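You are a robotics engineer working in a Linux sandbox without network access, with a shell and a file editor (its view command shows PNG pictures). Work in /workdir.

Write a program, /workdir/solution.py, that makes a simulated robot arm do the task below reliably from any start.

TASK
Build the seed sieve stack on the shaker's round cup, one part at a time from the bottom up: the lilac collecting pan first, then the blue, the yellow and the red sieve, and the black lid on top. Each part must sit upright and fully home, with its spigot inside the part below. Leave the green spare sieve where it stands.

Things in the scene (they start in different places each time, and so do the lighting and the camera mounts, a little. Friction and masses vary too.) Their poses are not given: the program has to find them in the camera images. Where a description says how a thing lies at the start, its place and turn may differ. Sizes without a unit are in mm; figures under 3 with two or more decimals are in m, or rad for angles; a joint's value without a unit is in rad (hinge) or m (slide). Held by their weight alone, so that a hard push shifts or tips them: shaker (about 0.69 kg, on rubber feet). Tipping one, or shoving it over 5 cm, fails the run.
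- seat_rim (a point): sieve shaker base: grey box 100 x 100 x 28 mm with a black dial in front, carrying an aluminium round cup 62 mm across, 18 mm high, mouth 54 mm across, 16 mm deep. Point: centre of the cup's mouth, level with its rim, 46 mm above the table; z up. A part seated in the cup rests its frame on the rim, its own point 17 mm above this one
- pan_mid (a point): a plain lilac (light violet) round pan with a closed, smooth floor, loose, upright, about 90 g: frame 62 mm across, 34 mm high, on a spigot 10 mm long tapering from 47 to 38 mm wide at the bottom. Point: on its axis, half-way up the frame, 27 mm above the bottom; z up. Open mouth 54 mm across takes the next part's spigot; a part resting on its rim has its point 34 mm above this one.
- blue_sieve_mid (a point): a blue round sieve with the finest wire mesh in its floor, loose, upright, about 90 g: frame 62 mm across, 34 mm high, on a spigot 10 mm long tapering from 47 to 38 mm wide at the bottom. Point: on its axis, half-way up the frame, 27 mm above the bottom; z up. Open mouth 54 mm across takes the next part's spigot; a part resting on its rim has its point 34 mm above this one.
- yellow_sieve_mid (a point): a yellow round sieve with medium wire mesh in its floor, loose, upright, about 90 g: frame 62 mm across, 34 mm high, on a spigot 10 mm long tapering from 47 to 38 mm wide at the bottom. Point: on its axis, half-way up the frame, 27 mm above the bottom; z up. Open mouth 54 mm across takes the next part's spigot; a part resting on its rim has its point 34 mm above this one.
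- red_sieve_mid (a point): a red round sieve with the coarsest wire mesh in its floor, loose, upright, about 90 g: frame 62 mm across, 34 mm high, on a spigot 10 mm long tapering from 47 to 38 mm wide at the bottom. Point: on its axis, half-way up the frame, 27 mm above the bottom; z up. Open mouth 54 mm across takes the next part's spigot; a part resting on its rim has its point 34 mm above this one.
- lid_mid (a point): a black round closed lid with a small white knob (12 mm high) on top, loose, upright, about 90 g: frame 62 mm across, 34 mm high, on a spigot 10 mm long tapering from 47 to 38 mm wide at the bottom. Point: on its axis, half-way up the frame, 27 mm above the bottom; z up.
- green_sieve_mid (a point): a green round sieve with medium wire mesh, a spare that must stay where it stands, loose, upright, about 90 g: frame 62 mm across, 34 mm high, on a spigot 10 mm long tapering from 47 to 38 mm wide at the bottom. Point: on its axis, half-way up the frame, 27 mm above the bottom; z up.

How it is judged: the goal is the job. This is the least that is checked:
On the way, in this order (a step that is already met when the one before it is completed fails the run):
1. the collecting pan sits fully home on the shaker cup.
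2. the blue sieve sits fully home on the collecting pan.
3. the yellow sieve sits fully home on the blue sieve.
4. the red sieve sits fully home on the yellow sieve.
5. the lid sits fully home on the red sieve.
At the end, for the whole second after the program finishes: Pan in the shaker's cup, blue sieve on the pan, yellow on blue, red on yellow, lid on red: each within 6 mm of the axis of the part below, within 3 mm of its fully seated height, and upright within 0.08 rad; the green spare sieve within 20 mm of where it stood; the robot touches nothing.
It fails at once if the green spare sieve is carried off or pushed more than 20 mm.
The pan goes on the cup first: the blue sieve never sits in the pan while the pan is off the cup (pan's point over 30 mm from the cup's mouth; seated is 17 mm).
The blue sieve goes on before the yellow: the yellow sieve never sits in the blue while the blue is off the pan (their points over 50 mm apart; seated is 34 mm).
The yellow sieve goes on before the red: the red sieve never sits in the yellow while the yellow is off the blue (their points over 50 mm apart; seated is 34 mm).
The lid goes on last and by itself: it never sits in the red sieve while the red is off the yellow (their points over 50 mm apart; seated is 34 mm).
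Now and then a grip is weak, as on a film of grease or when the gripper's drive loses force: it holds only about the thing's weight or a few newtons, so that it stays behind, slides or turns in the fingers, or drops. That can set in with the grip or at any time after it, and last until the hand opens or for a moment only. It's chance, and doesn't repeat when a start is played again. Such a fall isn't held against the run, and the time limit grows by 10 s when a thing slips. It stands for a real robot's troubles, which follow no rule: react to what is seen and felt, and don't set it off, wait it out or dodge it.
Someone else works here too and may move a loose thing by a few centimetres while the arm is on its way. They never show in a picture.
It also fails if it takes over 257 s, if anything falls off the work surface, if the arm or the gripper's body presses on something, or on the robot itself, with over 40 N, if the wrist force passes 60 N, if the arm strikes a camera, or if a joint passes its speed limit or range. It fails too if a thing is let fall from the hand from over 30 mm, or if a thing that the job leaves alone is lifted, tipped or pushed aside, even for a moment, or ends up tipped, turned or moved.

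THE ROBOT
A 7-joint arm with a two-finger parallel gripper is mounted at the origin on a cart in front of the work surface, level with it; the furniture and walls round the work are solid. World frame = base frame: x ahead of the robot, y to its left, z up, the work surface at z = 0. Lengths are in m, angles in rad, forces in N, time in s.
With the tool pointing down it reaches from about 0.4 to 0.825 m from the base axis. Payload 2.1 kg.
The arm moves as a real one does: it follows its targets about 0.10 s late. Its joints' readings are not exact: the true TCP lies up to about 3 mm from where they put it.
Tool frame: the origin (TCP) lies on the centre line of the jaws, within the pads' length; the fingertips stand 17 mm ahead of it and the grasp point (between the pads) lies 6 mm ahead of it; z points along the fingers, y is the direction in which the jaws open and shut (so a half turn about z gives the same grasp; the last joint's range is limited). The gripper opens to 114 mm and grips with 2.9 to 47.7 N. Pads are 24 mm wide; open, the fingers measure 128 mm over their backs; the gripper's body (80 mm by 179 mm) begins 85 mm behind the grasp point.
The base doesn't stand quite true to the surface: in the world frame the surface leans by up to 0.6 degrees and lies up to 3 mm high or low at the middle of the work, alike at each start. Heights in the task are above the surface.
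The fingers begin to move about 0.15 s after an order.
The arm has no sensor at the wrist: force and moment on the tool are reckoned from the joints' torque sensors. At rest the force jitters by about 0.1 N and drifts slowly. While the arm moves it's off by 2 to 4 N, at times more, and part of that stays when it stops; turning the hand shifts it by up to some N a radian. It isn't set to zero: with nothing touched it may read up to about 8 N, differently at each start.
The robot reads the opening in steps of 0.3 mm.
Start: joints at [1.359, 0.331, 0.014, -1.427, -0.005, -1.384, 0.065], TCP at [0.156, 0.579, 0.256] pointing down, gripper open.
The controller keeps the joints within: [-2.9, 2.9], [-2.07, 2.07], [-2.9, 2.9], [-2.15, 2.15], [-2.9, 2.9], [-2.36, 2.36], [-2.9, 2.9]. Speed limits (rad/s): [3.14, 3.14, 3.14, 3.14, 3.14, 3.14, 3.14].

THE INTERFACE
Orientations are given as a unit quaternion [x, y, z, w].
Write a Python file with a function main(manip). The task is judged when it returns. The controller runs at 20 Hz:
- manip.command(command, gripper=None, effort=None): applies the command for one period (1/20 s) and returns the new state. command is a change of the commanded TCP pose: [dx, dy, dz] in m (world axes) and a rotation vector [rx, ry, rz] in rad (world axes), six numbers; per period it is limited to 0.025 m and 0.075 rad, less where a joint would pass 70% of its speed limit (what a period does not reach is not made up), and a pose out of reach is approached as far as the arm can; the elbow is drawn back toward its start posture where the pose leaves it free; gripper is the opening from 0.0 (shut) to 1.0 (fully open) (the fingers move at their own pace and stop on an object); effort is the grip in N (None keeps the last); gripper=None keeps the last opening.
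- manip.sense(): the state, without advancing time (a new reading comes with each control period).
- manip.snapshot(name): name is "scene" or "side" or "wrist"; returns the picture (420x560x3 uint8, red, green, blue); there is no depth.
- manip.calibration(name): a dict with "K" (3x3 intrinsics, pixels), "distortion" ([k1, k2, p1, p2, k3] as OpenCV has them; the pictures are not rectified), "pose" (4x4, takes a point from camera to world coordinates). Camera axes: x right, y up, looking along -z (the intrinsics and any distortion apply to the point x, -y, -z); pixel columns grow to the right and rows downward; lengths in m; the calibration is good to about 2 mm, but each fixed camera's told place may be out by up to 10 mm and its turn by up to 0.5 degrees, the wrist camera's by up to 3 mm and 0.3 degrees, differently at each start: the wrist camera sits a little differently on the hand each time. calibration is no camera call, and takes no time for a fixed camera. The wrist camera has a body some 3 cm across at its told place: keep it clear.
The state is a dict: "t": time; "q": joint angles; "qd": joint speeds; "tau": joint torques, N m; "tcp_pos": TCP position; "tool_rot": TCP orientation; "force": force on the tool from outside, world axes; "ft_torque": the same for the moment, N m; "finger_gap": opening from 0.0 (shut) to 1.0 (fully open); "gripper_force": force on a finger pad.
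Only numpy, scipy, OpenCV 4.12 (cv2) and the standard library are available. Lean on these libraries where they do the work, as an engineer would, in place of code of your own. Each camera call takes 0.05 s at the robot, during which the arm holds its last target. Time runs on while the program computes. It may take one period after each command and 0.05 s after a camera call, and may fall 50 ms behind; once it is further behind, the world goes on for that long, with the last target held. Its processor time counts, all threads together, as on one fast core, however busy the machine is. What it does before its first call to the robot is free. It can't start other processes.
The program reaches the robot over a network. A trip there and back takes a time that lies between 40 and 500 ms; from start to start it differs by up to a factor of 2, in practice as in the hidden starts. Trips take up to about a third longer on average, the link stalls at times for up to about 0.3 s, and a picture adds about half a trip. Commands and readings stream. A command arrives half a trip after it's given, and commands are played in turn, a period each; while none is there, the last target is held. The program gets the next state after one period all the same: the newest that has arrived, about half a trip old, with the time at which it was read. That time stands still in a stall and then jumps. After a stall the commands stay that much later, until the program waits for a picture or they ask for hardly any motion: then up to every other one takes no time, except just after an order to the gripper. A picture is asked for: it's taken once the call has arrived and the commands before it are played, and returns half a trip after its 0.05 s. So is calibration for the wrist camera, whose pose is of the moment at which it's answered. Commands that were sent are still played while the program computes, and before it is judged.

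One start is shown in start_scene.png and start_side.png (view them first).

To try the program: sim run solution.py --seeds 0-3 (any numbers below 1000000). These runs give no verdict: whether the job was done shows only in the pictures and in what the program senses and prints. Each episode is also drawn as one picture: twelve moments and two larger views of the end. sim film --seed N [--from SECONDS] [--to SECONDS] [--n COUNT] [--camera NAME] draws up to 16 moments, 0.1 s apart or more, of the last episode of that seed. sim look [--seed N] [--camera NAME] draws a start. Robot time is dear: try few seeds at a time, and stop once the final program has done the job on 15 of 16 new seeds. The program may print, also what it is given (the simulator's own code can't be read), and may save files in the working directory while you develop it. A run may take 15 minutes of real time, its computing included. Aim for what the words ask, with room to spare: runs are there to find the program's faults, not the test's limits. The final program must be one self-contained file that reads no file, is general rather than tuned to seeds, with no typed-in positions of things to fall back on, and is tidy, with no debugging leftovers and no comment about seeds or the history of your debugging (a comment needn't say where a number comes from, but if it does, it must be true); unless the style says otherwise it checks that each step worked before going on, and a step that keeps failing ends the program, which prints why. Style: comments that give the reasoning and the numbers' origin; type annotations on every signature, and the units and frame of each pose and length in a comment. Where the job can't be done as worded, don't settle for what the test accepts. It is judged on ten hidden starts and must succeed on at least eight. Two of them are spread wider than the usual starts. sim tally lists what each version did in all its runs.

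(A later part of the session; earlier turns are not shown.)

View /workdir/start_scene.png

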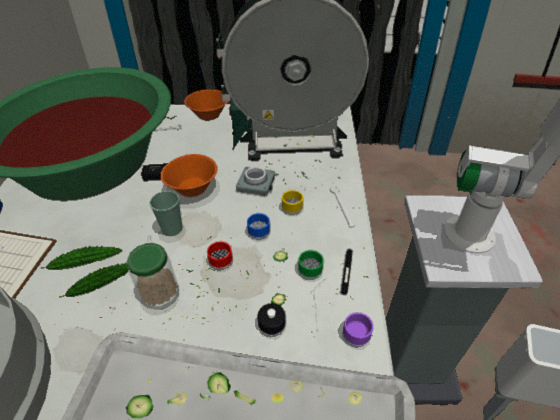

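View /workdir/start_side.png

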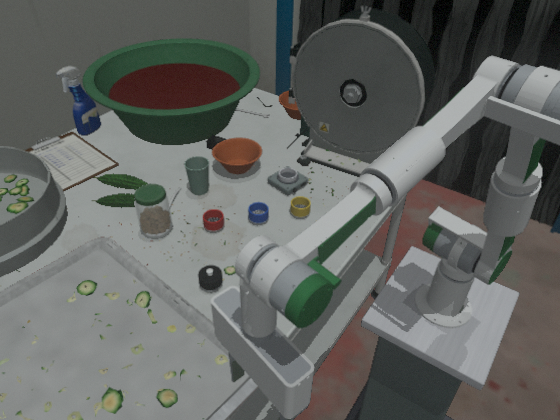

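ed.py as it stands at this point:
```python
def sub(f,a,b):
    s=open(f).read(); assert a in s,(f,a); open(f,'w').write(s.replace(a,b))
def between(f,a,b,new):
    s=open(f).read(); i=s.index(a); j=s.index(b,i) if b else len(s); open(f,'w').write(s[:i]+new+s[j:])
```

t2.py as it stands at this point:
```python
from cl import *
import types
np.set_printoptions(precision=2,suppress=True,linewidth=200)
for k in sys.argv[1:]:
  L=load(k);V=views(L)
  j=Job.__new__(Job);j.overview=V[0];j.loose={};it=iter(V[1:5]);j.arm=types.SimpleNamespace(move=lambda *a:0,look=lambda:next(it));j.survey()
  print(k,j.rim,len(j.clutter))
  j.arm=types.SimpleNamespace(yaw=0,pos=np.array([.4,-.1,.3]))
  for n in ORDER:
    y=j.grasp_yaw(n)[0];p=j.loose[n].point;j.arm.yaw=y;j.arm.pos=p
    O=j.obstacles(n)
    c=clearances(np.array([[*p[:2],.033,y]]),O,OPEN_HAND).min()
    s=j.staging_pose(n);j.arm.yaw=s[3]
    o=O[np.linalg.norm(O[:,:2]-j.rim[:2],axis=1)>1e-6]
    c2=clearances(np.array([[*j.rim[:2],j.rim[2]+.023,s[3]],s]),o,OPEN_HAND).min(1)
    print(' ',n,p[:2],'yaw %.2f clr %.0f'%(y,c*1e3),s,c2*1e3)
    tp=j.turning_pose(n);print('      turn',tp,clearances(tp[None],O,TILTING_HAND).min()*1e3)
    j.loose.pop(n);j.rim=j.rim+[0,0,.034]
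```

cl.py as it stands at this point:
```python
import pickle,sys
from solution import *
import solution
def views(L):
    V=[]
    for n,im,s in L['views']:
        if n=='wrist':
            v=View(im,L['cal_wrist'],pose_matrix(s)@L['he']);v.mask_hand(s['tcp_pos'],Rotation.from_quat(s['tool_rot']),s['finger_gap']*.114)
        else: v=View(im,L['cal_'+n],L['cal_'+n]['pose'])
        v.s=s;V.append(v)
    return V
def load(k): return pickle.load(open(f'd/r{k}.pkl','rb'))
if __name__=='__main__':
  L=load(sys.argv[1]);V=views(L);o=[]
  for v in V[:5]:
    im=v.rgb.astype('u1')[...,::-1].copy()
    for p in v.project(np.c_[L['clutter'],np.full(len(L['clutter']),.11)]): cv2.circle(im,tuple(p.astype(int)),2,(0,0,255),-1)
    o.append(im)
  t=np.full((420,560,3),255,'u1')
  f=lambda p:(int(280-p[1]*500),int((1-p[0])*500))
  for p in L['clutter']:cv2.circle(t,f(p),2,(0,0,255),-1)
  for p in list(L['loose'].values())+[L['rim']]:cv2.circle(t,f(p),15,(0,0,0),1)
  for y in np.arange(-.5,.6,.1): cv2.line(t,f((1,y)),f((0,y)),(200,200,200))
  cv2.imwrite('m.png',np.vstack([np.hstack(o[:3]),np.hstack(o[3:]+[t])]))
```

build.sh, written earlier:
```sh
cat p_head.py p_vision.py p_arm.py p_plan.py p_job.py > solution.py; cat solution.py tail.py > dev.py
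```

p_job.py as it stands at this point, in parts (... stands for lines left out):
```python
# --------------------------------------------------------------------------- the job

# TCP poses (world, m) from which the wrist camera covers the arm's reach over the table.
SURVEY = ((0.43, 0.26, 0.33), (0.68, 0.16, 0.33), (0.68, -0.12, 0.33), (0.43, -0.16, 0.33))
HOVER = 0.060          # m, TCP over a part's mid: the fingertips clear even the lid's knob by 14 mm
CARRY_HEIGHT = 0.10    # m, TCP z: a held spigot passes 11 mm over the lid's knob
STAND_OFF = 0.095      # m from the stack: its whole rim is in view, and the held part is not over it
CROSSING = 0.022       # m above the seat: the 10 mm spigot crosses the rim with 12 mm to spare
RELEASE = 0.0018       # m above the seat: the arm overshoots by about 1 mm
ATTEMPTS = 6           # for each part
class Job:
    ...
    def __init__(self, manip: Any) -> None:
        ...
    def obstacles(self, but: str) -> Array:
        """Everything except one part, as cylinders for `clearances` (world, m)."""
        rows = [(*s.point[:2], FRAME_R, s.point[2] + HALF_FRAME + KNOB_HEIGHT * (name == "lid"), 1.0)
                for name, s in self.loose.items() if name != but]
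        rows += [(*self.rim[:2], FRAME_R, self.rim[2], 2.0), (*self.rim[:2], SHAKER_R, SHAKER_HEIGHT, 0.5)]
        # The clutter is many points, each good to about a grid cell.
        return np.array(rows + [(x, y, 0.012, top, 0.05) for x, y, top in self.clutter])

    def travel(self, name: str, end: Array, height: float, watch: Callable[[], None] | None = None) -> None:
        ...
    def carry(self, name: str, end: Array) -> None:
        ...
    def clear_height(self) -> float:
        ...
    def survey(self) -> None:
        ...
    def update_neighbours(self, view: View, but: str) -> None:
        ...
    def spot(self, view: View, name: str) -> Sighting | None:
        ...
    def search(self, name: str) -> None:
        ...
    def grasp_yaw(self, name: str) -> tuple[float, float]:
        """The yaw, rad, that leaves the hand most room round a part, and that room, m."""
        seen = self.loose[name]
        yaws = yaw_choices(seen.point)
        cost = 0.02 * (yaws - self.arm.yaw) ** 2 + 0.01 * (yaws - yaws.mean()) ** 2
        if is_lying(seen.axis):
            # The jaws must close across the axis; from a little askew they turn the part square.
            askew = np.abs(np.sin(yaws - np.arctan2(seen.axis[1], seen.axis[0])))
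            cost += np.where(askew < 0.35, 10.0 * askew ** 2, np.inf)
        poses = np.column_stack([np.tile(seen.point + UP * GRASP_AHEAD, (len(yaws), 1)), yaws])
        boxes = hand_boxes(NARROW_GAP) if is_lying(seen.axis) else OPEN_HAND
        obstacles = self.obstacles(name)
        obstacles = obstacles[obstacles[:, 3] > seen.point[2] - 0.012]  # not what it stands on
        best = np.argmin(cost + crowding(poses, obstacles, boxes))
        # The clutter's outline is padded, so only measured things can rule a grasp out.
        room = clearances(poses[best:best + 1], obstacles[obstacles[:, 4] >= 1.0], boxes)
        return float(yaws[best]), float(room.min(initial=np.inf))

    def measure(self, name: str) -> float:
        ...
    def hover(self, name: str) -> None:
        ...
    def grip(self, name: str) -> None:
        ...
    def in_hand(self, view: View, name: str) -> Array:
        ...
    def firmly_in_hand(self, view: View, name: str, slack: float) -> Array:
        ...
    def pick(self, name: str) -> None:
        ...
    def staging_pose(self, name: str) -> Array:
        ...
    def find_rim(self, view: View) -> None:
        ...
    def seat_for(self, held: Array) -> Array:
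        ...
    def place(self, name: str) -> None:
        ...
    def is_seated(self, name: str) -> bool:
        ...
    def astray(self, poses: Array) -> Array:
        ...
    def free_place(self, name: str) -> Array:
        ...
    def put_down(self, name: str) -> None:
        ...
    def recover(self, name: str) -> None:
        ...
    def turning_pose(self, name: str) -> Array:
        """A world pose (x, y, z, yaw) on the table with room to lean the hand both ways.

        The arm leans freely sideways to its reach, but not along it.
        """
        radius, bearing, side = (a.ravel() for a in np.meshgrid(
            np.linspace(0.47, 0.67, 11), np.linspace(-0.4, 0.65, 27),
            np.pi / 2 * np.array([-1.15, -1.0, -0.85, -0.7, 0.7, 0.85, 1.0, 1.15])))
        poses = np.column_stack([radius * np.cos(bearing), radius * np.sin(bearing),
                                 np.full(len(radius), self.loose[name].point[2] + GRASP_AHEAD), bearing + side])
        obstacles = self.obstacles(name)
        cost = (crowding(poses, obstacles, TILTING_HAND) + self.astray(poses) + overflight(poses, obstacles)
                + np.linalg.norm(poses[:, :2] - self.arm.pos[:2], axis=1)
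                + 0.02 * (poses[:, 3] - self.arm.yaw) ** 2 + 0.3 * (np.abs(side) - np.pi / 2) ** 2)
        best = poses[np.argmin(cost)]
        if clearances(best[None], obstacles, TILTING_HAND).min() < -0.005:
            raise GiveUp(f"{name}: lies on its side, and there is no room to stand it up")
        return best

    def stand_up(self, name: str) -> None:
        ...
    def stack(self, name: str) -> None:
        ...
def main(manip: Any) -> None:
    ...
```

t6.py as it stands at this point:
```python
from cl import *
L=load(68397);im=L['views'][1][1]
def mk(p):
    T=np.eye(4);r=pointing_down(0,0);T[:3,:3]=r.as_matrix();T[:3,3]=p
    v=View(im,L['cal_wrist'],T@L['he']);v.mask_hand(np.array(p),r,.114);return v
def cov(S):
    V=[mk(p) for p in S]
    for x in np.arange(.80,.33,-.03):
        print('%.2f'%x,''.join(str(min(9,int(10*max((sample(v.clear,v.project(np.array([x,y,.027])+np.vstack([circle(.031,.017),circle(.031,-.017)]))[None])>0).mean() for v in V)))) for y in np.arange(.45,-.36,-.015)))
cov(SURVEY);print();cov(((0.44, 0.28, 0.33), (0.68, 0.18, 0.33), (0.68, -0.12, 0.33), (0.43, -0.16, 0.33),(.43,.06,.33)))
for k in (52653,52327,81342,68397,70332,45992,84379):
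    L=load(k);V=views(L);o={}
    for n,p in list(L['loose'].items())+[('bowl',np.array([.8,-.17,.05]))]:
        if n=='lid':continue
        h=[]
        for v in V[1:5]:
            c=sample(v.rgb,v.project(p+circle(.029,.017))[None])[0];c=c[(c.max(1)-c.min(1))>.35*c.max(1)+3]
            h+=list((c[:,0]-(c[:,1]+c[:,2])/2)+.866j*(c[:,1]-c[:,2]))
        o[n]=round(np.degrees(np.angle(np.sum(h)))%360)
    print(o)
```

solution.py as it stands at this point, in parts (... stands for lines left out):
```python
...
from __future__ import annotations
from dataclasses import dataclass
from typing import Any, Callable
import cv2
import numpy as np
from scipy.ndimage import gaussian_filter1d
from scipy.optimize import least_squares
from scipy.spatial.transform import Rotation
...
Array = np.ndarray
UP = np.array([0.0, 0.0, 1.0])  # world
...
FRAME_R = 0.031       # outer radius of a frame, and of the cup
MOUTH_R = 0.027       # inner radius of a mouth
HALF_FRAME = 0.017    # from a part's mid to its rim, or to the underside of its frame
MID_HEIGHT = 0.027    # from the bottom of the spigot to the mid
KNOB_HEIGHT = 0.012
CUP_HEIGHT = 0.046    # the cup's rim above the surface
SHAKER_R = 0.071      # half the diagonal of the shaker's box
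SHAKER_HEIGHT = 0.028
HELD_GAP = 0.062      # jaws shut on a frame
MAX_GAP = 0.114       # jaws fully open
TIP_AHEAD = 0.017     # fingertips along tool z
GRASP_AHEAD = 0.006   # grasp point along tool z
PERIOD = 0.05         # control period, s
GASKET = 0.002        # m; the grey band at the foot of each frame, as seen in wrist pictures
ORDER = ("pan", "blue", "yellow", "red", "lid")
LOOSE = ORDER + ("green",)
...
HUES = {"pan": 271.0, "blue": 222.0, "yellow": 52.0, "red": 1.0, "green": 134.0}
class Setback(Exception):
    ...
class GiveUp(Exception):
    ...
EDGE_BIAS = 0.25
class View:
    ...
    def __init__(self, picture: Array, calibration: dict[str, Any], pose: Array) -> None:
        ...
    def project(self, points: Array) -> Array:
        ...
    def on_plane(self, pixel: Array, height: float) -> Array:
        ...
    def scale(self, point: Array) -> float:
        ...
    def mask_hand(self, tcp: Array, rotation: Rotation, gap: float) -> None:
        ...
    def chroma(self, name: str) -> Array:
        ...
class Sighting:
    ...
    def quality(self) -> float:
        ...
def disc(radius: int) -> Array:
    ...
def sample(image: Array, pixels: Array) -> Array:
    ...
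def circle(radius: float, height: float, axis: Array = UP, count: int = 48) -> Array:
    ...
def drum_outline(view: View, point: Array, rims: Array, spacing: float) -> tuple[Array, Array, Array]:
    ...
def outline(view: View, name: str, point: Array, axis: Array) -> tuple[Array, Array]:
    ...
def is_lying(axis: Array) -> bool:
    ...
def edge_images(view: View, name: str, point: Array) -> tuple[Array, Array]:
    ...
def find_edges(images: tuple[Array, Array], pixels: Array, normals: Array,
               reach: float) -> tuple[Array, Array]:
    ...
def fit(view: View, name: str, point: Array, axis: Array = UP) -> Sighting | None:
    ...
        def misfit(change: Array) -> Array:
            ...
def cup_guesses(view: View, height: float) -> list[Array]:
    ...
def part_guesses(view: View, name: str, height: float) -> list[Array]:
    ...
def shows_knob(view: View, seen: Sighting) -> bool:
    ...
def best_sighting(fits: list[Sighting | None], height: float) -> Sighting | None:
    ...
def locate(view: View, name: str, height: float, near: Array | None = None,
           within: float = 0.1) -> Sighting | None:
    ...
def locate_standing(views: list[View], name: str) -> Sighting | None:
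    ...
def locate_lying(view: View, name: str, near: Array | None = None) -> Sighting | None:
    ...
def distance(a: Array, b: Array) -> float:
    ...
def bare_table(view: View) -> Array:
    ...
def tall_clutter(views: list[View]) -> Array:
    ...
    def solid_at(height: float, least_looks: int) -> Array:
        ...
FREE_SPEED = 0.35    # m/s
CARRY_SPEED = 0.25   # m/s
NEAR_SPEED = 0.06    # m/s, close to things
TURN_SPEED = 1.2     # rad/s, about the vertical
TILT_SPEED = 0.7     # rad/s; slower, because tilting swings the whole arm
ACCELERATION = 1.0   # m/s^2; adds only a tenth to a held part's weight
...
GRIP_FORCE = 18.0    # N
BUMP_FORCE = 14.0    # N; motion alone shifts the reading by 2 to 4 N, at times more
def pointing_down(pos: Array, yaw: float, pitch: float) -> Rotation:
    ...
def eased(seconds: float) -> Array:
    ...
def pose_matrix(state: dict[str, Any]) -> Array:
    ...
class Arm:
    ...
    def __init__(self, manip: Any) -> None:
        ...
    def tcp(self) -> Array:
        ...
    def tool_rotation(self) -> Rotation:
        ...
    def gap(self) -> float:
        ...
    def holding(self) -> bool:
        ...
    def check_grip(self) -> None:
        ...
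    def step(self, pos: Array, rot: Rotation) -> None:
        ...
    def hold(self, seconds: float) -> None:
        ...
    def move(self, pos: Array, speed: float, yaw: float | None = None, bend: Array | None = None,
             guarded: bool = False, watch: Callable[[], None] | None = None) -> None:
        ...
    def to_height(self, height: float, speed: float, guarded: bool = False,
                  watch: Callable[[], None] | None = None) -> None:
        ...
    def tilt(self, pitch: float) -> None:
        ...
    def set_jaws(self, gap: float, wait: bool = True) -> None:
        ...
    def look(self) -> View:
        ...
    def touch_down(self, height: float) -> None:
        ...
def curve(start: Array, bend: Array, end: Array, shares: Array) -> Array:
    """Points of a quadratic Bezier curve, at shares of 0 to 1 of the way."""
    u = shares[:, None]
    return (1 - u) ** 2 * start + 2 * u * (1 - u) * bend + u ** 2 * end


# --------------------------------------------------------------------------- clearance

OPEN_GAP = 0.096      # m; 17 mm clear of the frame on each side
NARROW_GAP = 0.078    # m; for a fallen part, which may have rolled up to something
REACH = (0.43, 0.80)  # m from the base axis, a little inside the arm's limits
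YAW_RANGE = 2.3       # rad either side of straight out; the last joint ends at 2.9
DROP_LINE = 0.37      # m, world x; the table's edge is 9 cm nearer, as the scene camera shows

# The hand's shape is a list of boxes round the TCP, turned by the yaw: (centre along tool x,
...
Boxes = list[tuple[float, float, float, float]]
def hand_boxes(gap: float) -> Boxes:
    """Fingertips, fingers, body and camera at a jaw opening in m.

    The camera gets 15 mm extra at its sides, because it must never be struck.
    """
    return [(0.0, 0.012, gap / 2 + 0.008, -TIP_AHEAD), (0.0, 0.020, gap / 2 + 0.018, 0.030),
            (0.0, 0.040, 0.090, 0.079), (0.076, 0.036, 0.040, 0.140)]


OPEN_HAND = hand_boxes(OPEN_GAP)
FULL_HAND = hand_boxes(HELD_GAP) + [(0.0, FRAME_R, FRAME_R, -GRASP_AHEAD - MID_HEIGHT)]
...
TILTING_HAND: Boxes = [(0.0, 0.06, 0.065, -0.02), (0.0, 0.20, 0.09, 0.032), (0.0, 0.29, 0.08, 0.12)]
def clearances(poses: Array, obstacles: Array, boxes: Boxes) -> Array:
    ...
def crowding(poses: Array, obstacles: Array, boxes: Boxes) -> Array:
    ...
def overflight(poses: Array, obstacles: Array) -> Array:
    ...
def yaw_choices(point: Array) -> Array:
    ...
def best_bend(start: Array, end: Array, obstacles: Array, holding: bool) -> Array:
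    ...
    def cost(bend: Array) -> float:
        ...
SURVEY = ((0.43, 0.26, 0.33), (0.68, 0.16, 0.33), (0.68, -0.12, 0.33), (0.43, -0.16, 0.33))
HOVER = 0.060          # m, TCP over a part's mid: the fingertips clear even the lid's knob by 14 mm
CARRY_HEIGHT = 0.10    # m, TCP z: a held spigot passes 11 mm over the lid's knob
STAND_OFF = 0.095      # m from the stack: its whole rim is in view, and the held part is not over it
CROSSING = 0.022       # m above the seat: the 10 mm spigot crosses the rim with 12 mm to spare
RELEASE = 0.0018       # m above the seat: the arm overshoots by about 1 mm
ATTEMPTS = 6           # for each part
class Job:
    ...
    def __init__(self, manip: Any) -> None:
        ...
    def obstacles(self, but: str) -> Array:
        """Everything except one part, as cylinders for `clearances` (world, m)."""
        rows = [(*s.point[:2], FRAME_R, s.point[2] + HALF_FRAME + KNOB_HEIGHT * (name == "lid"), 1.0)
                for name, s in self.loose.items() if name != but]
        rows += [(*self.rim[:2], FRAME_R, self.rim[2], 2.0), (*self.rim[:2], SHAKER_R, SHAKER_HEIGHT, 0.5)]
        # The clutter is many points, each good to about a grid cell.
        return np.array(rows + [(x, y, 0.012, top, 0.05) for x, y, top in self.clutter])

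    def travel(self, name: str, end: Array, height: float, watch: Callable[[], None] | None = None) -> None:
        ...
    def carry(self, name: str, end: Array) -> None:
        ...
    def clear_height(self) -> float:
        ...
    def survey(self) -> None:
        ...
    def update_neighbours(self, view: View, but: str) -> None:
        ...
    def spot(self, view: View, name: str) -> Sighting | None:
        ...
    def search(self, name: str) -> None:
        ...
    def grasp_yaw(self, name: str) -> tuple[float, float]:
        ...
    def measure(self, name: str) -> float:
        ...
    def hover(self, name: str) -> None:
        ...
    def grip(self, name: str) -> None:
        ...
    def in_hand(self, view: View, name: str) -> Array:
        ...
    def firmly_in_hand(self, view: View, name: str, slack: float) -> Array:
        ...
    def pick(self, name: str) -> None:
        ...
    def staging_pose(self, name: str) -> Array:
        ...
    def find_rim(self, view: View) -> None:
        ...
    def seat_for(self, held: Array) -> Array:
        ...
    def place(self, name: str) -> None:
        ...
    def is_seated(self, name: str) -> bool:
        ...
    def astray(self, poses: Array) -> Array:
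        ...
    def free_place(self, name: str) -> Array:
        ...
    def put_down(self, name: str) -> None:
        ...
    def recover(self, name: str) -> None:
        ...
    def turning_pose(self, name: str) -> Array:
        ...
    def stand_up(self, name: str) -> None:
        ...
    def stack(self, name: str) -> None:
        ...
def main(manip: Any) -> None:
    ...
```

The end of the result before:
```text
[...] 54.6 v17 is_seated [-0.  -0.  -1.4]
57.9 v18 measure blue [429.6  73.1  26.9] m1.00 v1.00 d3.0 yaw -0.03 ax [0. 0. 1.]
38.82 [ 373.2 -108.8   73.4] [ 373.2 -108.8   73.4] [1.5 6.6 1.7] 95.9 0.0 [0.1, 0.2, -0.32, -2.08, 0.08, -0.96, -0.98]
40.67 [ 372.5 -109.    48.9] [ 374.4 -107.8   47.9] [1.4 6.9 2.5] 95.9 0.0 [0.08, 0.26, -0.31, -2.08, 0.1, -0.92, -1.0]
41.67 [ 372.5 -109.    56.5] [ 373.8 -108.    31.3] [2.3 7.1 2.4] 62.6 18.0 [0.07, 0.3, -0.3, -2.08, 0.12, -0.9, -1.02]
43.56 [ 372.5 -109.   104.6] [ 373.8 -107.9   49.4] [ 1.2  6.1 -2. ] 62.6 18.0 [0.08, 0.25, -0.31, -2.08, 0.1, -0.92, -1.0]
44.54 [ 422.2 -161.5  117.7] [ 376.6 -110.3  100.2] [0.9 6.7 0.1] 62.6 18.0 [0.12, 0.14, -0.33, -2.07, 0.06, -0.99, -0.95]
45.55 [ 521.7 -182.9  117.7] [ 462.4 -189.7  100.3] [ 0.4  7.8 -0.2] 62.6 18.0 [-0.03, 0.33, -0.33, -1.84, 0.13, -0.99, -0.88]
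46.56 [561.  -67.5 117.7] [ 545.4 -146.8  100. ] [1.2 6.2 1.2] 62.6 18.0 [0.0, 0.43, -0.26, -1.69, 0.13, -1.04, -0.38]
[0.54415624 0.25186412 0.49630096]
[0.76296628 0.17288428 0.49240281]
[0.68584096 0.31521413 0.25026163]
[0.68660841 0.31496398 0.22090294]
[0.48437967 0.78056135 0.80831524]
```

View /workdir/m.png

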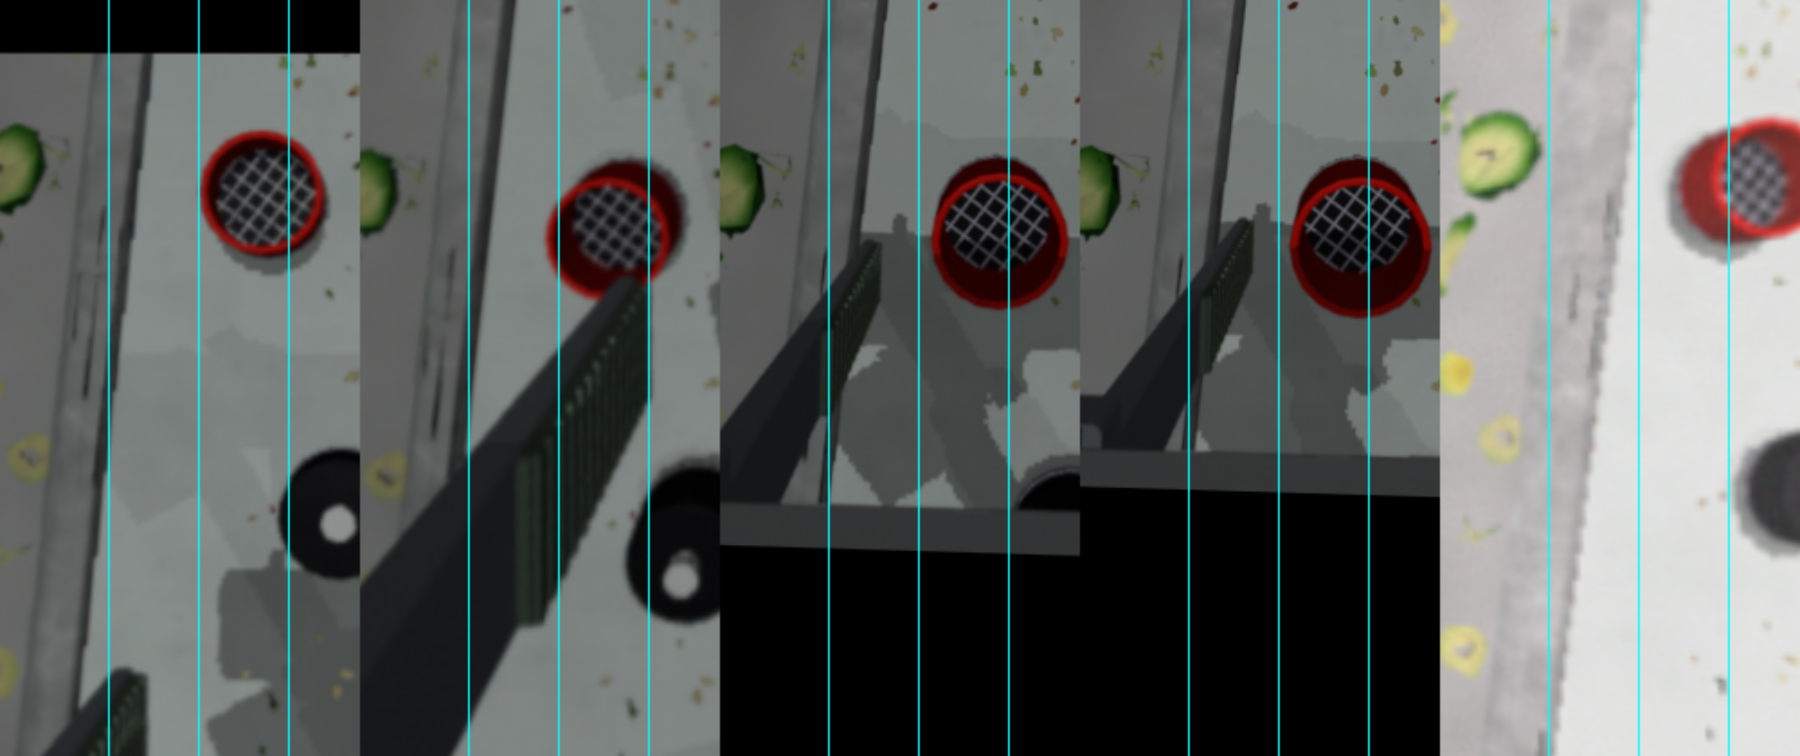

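```bash
cd /workdir; python3 - <<'E'
from ed import *
sub('p_job.py','(0.43, 0.26, 0.33)','(0.39, 0.29, 0.33)')
sub('p_job.py','''        # The clutter is many''','''        # A low fence stands for whatever the clutter map misses beyond the outermost part.
        rows += [(x, self.leftmost + 0.035, 0.0, 0.045, 0.2) for x in np.arange(0.3, 0.8, 0.02)]
        # The clutter is many''')
sub('p_job.py',"# The clutter's outline is padded, so only measured things can rule a grasp out.","# Clutter, fence and shaker are padded outlines, so only the parts can rule a grasp out.")
sub('p_job.py','"""Everything except one part, as cylinders for `clearances` (world, m)."""','"""Everything except one part, as cylinders for `clearances` (world, m).\n\n        The weights are by judgement: highest for the stack, low where many points make one thing.\n        """')
sub('p_job.py','''        if clearances(best[None], obstacles, TILTING_HAND).min() < -0.005:''','''        if clearances(best[None], obstacles, TILTING_HAND).min() < -0.01:  # the sweep is padded by that''')
sub('p_job.py',"  # the sweep is padded by that","  # both outlines are padded")
sub('t6.py',"np.arange(.80,.33,-.03)","np.arange(.80,.28,-.03)")
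between('t6.py',"print();cov((",None,"")
sub('t6.py',"pointing_down(0,0)","pointing_down(np.array(p),0,0)")
E
sh build.sh; python3 t6.py; python3 t2.py 70711 76684 74671 84379 68397 52327 | cut -c1-100; python3 - <<'E'
from cl import *
V=views(load(68397))
cv2.imwrite('m.png',np.hstack([V[k].rgb.astype('u1')[...,::-1] for k in (11,12,13)]))
E
```

View /workdir/m.png

```text
0.80 9999999999999999999999999999999999999999999999999999999
0.77 9999999999999999999999999999999999999999999999999999999
0.74 9999999999999999999999999999999999999999999999999999999
0.71 9999999999999999999999999999999999999999999999999999999
0.68 9999999999999999999999999999999999999999999999999999999
0.65 9999999999999999999999999999999999999999999999999999999
0.62 9999999999999999999999999999999999999999999999999999999
0.59 9999999766778999999999999999999999999999999999999999999
0.56 9999999999999999999999999999999999999999999999999999999
0.53 9999999999999999999999999999999999999999999999999999999
0.50 9999999999999999999999999999999999999999999999999999999
0.47 9999999999999999999999999999999999999999999999999999999
0.44 9999999999999999999999999999999999999999999999999999999
0.41 9999999999999999999999999999999999999999999999999999999
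0.38 9999999999999999999999999999999999999999999999999999999
0.35 9999999999999999999999999999999999999999999999999998777
0.32 8889999999999999999999999999999999899999999999999876644
0.29 5677899999999999999999998668999999999999999999999865310
70711 [ 0.4  -0.27  0.05] 140
  pan [0.47 0.31] yaw -1.12 clr 5 [ 0.49 -0.27  0.1   1.71] [36.29 21.23]
      turn [0.4  0.25 0.03 2.14] 3.6384536010419204
  blue [0.68 0.21] yaw 0.50 clr 19 [ 0.49 -0.27  0.12  1.71] [36.29 21.23]
      turn [0.61 0.15 0.03 1.58] 12.734906375079454
  yellow [ 0.51 -0.05] yaw 1.10 clr 67 [ 0.49 -0.27  0.16  1.71] [36.29 21.23]
      turn [0.61 0.15 0.03 1.58] 12.734906375079454
  red [0.57 0.04] yaw 1.17 clr 53 [ 0.49 -0.27  0.19  1.71] [36.29 21.23]
      turn [0.57 0.05 0.03 1.66] 37.50421516413828
  lid [0.57 0.28] yaw 1.25 clr 35 [ 0.49 -0.27  0.23  1.71] [36.29 21.23]
      turn [0.58 0.25 0.03 1.74] 10.02288804845158
76684 [ 0.69 -0.03  0.05] 135
  pan [ 0.5  -0.07] yaw -0.04 clr 52 [ 0.6  -0.06  0.1  -0.45] [ 22.36 115.02]
      turn [ 0.47 -0.02  0.03 -1.37] 14.31709320761239
  blue [0.69 0.2 ] yaw 0.08 clr 23 [ 0.67  0.06  0.12 -0.95] [30.7 80. ]
      turn [ 0.47  0.04  0.03 -1.49] 19.308822857678738
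  yellow [0.59 0.27] yaw -1.08 clr 24 [ 0.66  0.05  0.16 -0.85] [ 33.63 100.34]
      turn [ 0.59  0.23  0.03 -1.2 ] 21.0782815652461
  red [0.45 0.16] yaw -0.46 clr 64 [ 0.66  0.05  0.19 -0.85] [ 46.28 232.49]
      turn [ 0.45  0.15  0.03 -1.24] 58.40707127899608
  lid [0.39 0.29] yaw -1.56 clr 23 [ 0.66  0.05  0.23 -1.15] [136.81 221.21]
      turn [ 0.42  0.22  0.03 -1.08] 21.805493340505368
74671 [ 0.51 -0.04  0.05] 158
  pan [0.47 0.28] yaw 1.04 clr 8 [ 0.5   0.06  0.1  -0.77] [ 86.37 188.5 ]
      turn [ 0.49  0.21  0.03 -0.69] 12.92922496406058
  blue [0.59 0.29] yaw -1.55 clr 22 [ 0.52  0.06  0.12 -1.37] [148.41 149.51]
      turn [ 0.61  0.23  0.03 -1.44] 17.0200775961995
  yellow [0.37 0.27] yaw -1.28 clr 27 [ 0.5   0.06  0.16 -1.17] [154.02 182.95]
      turn [ 0.42  0.22  0.03 -1.08] 19.46390919898497
  red [0.67 0.01] yaw 0.52 clr -8 [ 0.59  0.02  0.19 -1.47] [147.32 185.56]
      turn [ 0.61  0.23  0.03 -1.44] 17.0200775961995
  lid [0.69 0.11] yaw -0.84 clr 15 [ 0.56  0.04  0.23 -1.47] [147.32 204.62]
      turn [ 0.61  0.23  0.03 -1.44] 17.0200775961995
84379 [ 0.61 -0.04  0.05] 137
  pan [0.45 0.18] yaw 1.07 clr 30 [ 0.52 -0.04  0.1   0.04] [ 30.57 158.89]
      turn [ 0.45  0.15  0.03 -1.24] 22.956307801713997
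  blue [0.47 0.02] yaw 0.04 clr 55 [ 0.52 -0.    0.12 -0.36] [ 73.71 164.25]
      turn [ 0.46  0.08  0.03 -1.64] 29.455522799422486
  yellow [0.65 0.16] yaw 0.15 clr 28 [ 0.66  0.05  0.16 -1.36] [47.37 20.75]
      turn [ 0.46  0.11  0.03 -1.56] 33.83828113383006
  red [0.61 0.31] yaw -1.53 clr 21 [ 0.66  0.05  0.19 -1.36] [ 58.45 203.22]
      turn [ 0.45  0.15  0.03 -1.48] 28.142046113850835
  lid [0.44 0.27] yaw -0.75 clr 27 [ 0.54  0.02  0.23 -0.66] [138.74 196.99]
      turn [ 0.41  0.24  0.03 -1.04] 20.89324498530967
68397 [ 0.66 -0.06  0.05] 141
  pan [0.46 0.27] yaw 1.43 clr -2 [ 0.56 -0.05  0.1  -0.09] [ 22.58 137.58]
      turn [ 0.42  0.22  0.03 -0.61] 5.037170050156161
  blue [0.43 0.07] yaw -0.03 clr 85 [ 0.56 -0.05  0.12 -0.09] [ 42.58 137.58]
      turn [ 0.46  0.11  0.03 -0.85] 27.2258954905671
  yellow [0.32 0.35] yaw 1.42 clr 19 [ 0.56 -0.05  0.16 -0.09] [ 42.58 145.66]
      turn [ 0.42  0.2   0.03 -0.65] 12.042558352071877
  red [0.58 0.16] yaw 0.16 clr 28 [ 0.64  0.03  0.19 -0.99] [ 43.89 219.95]
      turn [ 0.42  0.2   0.03 -0.65] 12.042558352071877
  lid [0.64 0.26] yaw -0.52 clr 48 [ 0.64  0.03  0.23 -0.99] [127.85 219.95]
      turn [ 0.6   0.29  0.03 -1.36] 11.557931478499189
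52327 [ 0.55 -0.15  0.05] 130
  pan [0.61 0.25] yaw 0.89 clr 23 [ 0.53 -0.06  0.1  -0.67] [ 40.96 130.34]
      turn [ 0.57  0.22  0.03 -1.44] 25.31513989308641
  blue [ 0.42 -0.06] yaw -0.53 clr 73 [ 0.47 -0.1   0.12 -0.57] [ 45.68 126.51]
      turn [ 0.56  0.12  0.03 -1.6 ] 31.00364901003508
  yellow [0.69 0.07] yaw -0.80 clr 4 [ 0.56 -0.05  0.16 -1.37] [ 40.58 100.3 ]
      turn [ 0.6   0.12  0.03 -1.6 ] 31.28411381142472
  red [ 0.64 -0.04] yaw 0.14 clr 18 [ 0.59 -0.07  0.19 -1.37] [ 40.58 112.79]
      turn [ 0.55  0.21  0.03 -1.44] 31.03819571947186
  lid [0.34 0.28] yaw -1.61 clr 21 [ 0.5  -0.07  0.23 -1.07] [ 46.64 141.64]
      turn [ 0.55  0.21  0.03 -1.44] 31.03819571947186
```

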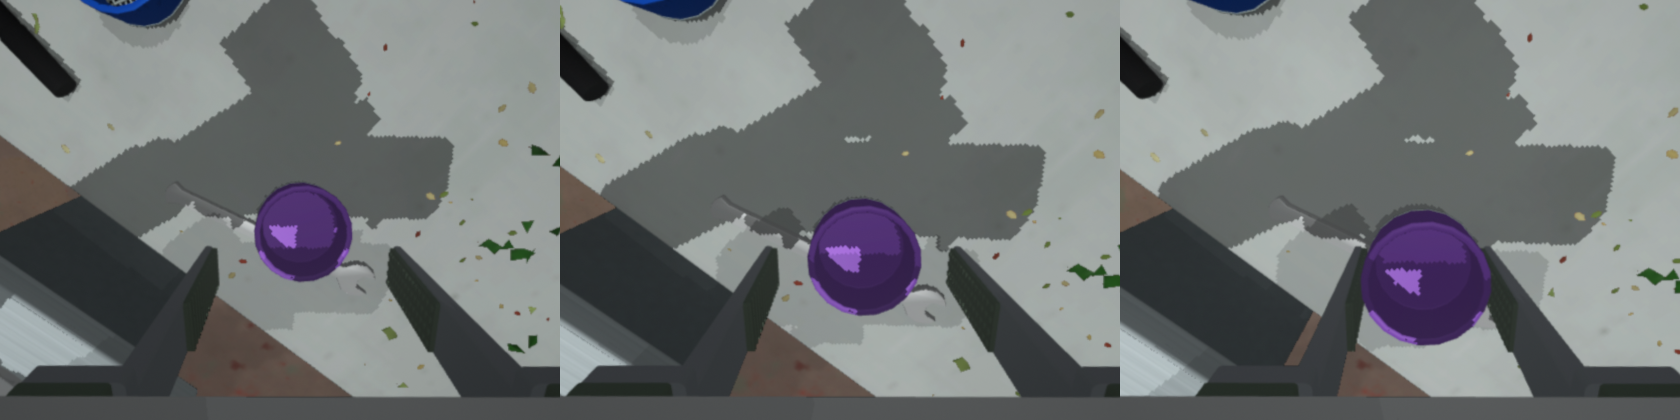

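```bash
cd /workdir; sed -i 's/0.0, 0.045, 0.2) for x/0.0, 0.045, 0.08) for x/' p_job.py; sh build.sh; cat > t7.py <<'E'
from cl import *
import types
for k in sys.argv[1:]:
  L=load(k);V=views(L)
  j=Job.__new__(Job);j.overview=V[0];j.loose={};it=iter(V[1:5]);j.arm=types.SimpleNamespace(move=lambda *a:0,look=lambda:next(it));j.survey()
  j.arm=types.SimpleNamespace(yaw=0,pos=np.array([.4,-.1,.3]));o=[]
  for n in ORDER:
    y=j.grasp_yaw(n)[0];p=j.loose[n].point;j.arm.yaw=y;j.arm.pos=p
    O=j.obstacles(n);c=clearances(np.array([[*p[:2],.033,y]]),O,OPEN_HAND)[0]
    o.append('%s %.1f:'%(n[0],y)+'/'.join('%.0f'%min(99,1e3*c[m].min()) for m in (O[:,4]>=.5,O[:,4]==.08,O[:,4]==.05)))
    if k=='74671' and n=='red':
        for yy in (-.4,-.2,0,.2,.4,.52): 
            c=clearances(np.array([[*p[:2],.033,yy]]),O,OPEN_HAND)[0];i=np.argsort(c)[:2];print(yy,c[i].round(3),O[i].round(3).tolist())
    j.arm.yaw=j.staging_pose(n)[3];j.loose.pop(n);j.rim=j.rim+[0,0,.034]
  print(k,'  '.join(o))
E
python3 t7.py 70711 76684 74671 84379 68397 52327 52653 81342 70332 45992
```

```text
70711 p -1.1:22/5/99  b 0.5:35/80/19  y 1.1:67/99/99  r 1.2:82/99/53  l 1.3:89/35/93
76684 p -0.0:52/99/99  b 0.1:50/72/23  y -1.0:88/20/70  r -0.5:64/99/99  l -1.5:99/17/99
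-0.4 [0.    0.012] [[0.686, 0.112, 0.031, 0.056, 1.0], [0.753, 0.037, 0.012, 0.16, 0.05]]
-0.2 [0.003 0.022] [[0.686, 0.112, 0.031, 0.056, 1.0], [0.753, 0.037, 0.012, 0.16, 0.05]]
0 [0.002 0.024] [[0.686, 0.112, 0.031, 0.056, 1.0], [0.74, -0.1, 0.012, 0.16, 0.05]]
0.2 [0.    0.016] [[0.686, 0.112, 0.031, 0.056, 1.0], [0.753, -0.038, 0.012, 0.16, 0.05]]
0.4 [0.002 0.006] [[0.753, -0.038, 0.012, 0.16, 0.05], [0.686, 0.112, 0.031, 0.056, 1.0]]
0.52 [-0.008 -0.002] [[0.753, -0.038, 0.012, 0.16, 0.05], [0.753, -0.025, 0.012, 0.16, 0.05]]
74671 p 0.9:24/6/99  b -1.5:99/22/43  y -1.2:99/21/99  r 0.5:12/99/-8  l -0.8:99/99/15
84379 p 1.1:30/99/99  b 0.0:55/99/99  y 0.1:28/99/56  r -1.5:71/21/57  l -0.8:99/27/99
68397 p 1.4:73/90/-2  b -0.0:85/99/99  y 1.3:99/17/27  r 0.2:28/99/88  l -0.5:99/71/48
52327 p 0.8:99/19/43  b -0.5:73/99/99  y -0.8:37/99/4  r 0.1:27/99/18  l -1.5:99/20/99
52653 p -0.4:99/23/21  b -0.9:90/99/56  y -1.0:54/99/99  r -1.6:29/23/99  l -0.5:27/99/99
81342 p 0.7:15/99/5  b -0.8:30/99/99  y -1.5:99/20/99  r -1.5:37/99/21  l -1.2:53/99/79
70332 p -1.0:60/1/-10  b -0.5:40/99/99  y -0.3:27/99/29  r -1.4:63/99/13  l -1.3:99/20/16
45992 p 1.1:19/2/99  b -0.3:29/99/84  y -1.4:99/23/99  r -0.8:99/23/26  l -0.5:99/99/25
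```

```bash
cd /workdir; python3 - <<'E'
from ed import *
sub('p_job.py','self.leftmost + 0.035','self.leftmost + 0.045')
sub('p_job.py','0.012, top, 0.05)','0.012, top, 0.15)')
sub('p_plan.py','OPEN_GAP = 0.096      # m; 17 mm','OPEN_GAP = 0.088      # m; 13 mm')
sub('p_plan.py','gap / 2 + 0.008, -TIP_AHEAD), (0.0, 0.020, gap / 2 + 0.018, 0.030)','gap / 2 + 0.010, -TIP_AHEAD), (0.0, 0.020, gap / 2 + 0.018, 0.036)')
sub('t7.py','==.05','==.15'); sub('t7.py',"k=='74671'","k==''")
E
sh build.sh; python3 t7.py 70711 76684 74671 84379 68397 52327 52653 81342 70332 45992; python3 cl.py 70332; sed -n '/# ---- recovery/,$p' solution.py | sed -n '18,200p'; python3 -m pyflakes solution.py 2>/dev/null; awk 'length>118' solution.py
```

View /workdir/m.png

```text
70711 p 1.3:22/18/99  b 0.4:52/91/23  y 1.1:67/99/99  r 1.2:83/99/53  l 1.3:89/46/93
76684 p -0.0:53/99/99  b 0.1:51/84/23  y -0.8:89/24/83  r -0.5:75/99/99  l -1.4:99/22/99
74671 p 0.9:24/14/99  b -1.3:99/22/38  y -1.0:99/25/99  r -0.2:15/99/22  l -1.5:99/99/20
84379 p 0.9:27/99/99  b 0.0:55/99/99  y 0.1:29/99/56  r -1.3:86/20/62  l -0.8:99/39/99
68397 p 1.5:76/99/-0  b -0.0:85/99/99  y 1.2:99/23/24  r 0.1:37/99/89  l -0.5:99/83/48
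52327 p 0.2:99/21/84  b -0.7:73/99/99  y -0.9:40/99/5  r 0.1:28/99/18  l -1.3:99/20/99
52653 p -0.5:97/37/32  b -0.9:99/99/56  y -1.0:54/99/99  r -1.4:37/22/99  l -0.5:28/99/99
81342 p 0.6:12/99/10  b -0.8:31/99/99  y -1.3:99/21/99  r -1.6:54/99/29  l -1.2:53/99/79
70332 p -0.7:46/-1/-7  b -0.5:41/99/99  y -0.3:29/99/29  r -1.5:80/99/16  l -0.8:99/12/22
45992 p 1.0:24/6/99  b -0.3:31/99/84  y -1.2:99/23/99  r -0.5:99/26/43  l -0.5:99/99/25

    def put_down(self, name: str) -> None:
        """Set a doubtfully held part on the table, unless it falls first."""
        arm, seen = self.arm, self.loose[name]
        on_table = seen.point[2] < MID_HEIGHT + 0.012
        rest = (seen.point[2] if on_table else MID_HEIGHT + 0.003) + GRASP_AHEAD  # TCP z, world, m
        if arm.pos[2] > rest + 0.025:
            if not on_table or distance(arm.pos, seen.point) > 0.01:  # no longer over its old place
                place = self.free_place(name)
                over_stack = distance(arm.pos, self.rim) < 2 * FRAME_R
                height = max(arm.pos[2], self.rim[2] + 0.06 if over_stack else 0.0)  # spigot clear of the rim
                self.travel(name, np.array([*place, height, arm.yaw]), height)
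                seen.point = np.append(place, rest - GRASP_AHEAD)
            # In stages, with a look at each, lest the shut jaws come down on a part that has
            # just fallen: first to above any fallen part, then to where it cannot leave them.
            for above, speed in ((0.052, CARRY_SPEED), (0.023, NEAR_SPEED)):
                arm.to_height(min(rest + above, arm.pos[2]), speed)
                arm.look()
                if not arm.holding:
                    return
        try:
            slide = self.in_hand(arm.look(), name)[2] - GRASP_AHEAD
        except Setback:
            slide = 0.006  # not measurable, so allow for a part that sits askew
        if arm.holding:
            arm.touch_down(min(rest + slide + RELEASE, arm.pos[2]))

    def recover(self, name: str) -> None:
        """After a setback, empty the hand safely and find the part again."""
        arm = self.arm
        arm.hold(0.2)
        if arm.holding:
            try:
                self.put_down(name)
            except Setback as setback:  # it is at most a few centimetres up by now
                print(f"{name}: {setback}")
        arm.set_jaws(OPEN_GAP)
        self.search(name)

    def turning_pose(self, name: str) -> Array:
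        """A world pose (x, y, z, yaw) on the table with room to lean the hand both ways.

        The arm leans freely sideways to its reach, but not along it.
        """
        radius, bearing, side = (a.ravel() for a in np.meshgrid(
            np.linspace(0.47, 0.67, 11), np.linspace(-0.4, 0.65, 27),
            np.pi / 2 * np.array([-1.15, -1.0, -0.85, -0.7, 0.7, 0.85, 1.0, 1.15])))
        poses = np.column_stack([radius * np.cos(bearing), radius * np.sin(bearing),
                                 np.full(len(radius), self.loose[name].point[2] + GRASP_AHEAD), bearing + side])
        obstacles = self.obstacles(name)
        cost = (crowding(poses, obstacles, TILTING_HAND) + self.astray(poses) + overflight(poses, obstacles)
                + np.linalg.norm(poses[:, :2] - self.arm.pos[:2], axis=1)
                + 0.02 * (poses[:, 3] - self.arm.yaw) ** 2 + 0.3 * (np.abs(side) - np.pi / 2) ** 2)
        best = poses[np.argmin(cost)]
        if clearances(best[None], obstacles, TILTING_HAND).min() < -0.01:  # both outlines are padded
            raise GiveUp(f"{name}: lies on its side, and there is no room to stand it up")
        return best

    def stand_up(self, name: str) -> None:
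        """From the hover, set a part that lies on its side upright on the table.

        It is first moved to an open place. There it is gripped with the hand leaning 45 degrees
        toward its mouth, and let go with the hand leaning 45 degrees the other way.
        """
        arm, pose = self.arm, self.turning_pose(name)
        self.grip(name)
        self.carry(name, pose + [0.0, 0.0, 0.025, 0.0])
        arm.look()
        arm.check_grip()
        arm.touch_down(pose[2] + RELEASE)
        arm.set_jaws(OPEN_GAP)
        self.loose[name].point = pose[:3] - UP * GRASP_AHEAD
        arm.to_height(self.loose[name].point[2] + HOVER, 0.12)
        self.measure(name)
        mid, axis = self.loose[name].point, self.loose[name].axis
        heading = np.arctan2(axis[1], axis[0]) - arm.yaw  # of the mouth, rad from tool x
        askew = (heading + np.pi / 2) % np.pi - np.pi / 2
        if abs(askew) > 0.3 or distance(mid, pose) > 0.03:
            raise Setback("it rolled away")
        lean = np.pi / 4 * np.sign(np.cos(heading))
        arm.move(mid + UP * HOVER, NEAR_SPEED, arm.yaw + askew)
        try:
            arm.tilt(lean)
            arm.move(mid - arm.rot.apply(UP * GRASP_AHEAD), NEAR_SPEED, guarded=True)
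            arm.set_jaws(0.0)
            arm.check_grip()
            arm.to_height(arm.pos[2] + 0.015, NEAR_SPEED)  # its corners swing out to 36 mm
            arm.tilt(-lean)
            arm.look()
            # Upright, the mid belongs 4 mm lower; the errors of the grip use up that margin.
            arm.touch_down(mid[2] + RELEASE - arm.rot.apply(UP * GRASP_AHEAD)[2])
        finally:
            arm.set_jaws(OPEN_GAP)
            arm.to_height(mid[2] + HOVER + 0.01, 0.12)
            arm.tilt(0.0)
        self.loose[name] = Sighting(mid - UP * (FRAME_R - MID_HEIGHT), UP, 0.0, 0.0)

    # ---- the sequence

    def stack(self, name: str) -> None:
        """Put one part on the stack, trying again after a setback."""
        for _ in range(ATTEMPTS):
            try:
                self.hover(name)
                if is_lying(self.loose[name].axis):
                    print(f"{name}: lies on its side")
                    self.stand_up(name)
                    self.hover(name)
                if not self.is_seated(name):  # it may have slipped into its seat
                    self.pick(name)
                    self.place(name)
                if self.is_seated(name):
                    self.rim, self.top = self.loose.pop(name).point + UP * HALF_FRAME, name
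                    print(f"{name}: seated at {self.arm.state['t']:.0f} s")
                    return
                print(f"{name}: not fully home")
            except Setback as setback:
                print(f"{name}: {setback}")
                self.recover(name)
        raise GiveUp(f"{name}: not seated after {ATTEMPTS} attempts")


def main(manip: Any) -> None:
    """Build the stack; if a step keeps failing, stop and say why."""
    job = Job(manip)
    try:
        job.survey()
        for name in ORDER:
            job.stack(name)
        print("The stack is complete.")
    except GiveUp as reason:
        print(f"Stopped: {reason}")
Traceback (most recent call last):
  File "/workdir/cl.py", line 17, in <module>
    for p in v.project(np.c_[L['clutter'],np.full(len(L['clutter']),.11)]): cv2.circle(im,tuple(p.astype(int)),2,(0,0,255),-1)
             ~~~~~~~~~^^^^^^^^^^^^^^^^^^^^^^^^^^^^^^^^^^^^^^^^^^^^^^^^^^^^
  File "/workdir/solution.py", line 88, in project
    local = (points - self.origin) @ self.axes
             ~~~~~~~^~~~~~~~~~~~~
ValueError: operands could not be broadcast together with shapes (140,4) (3,)
```

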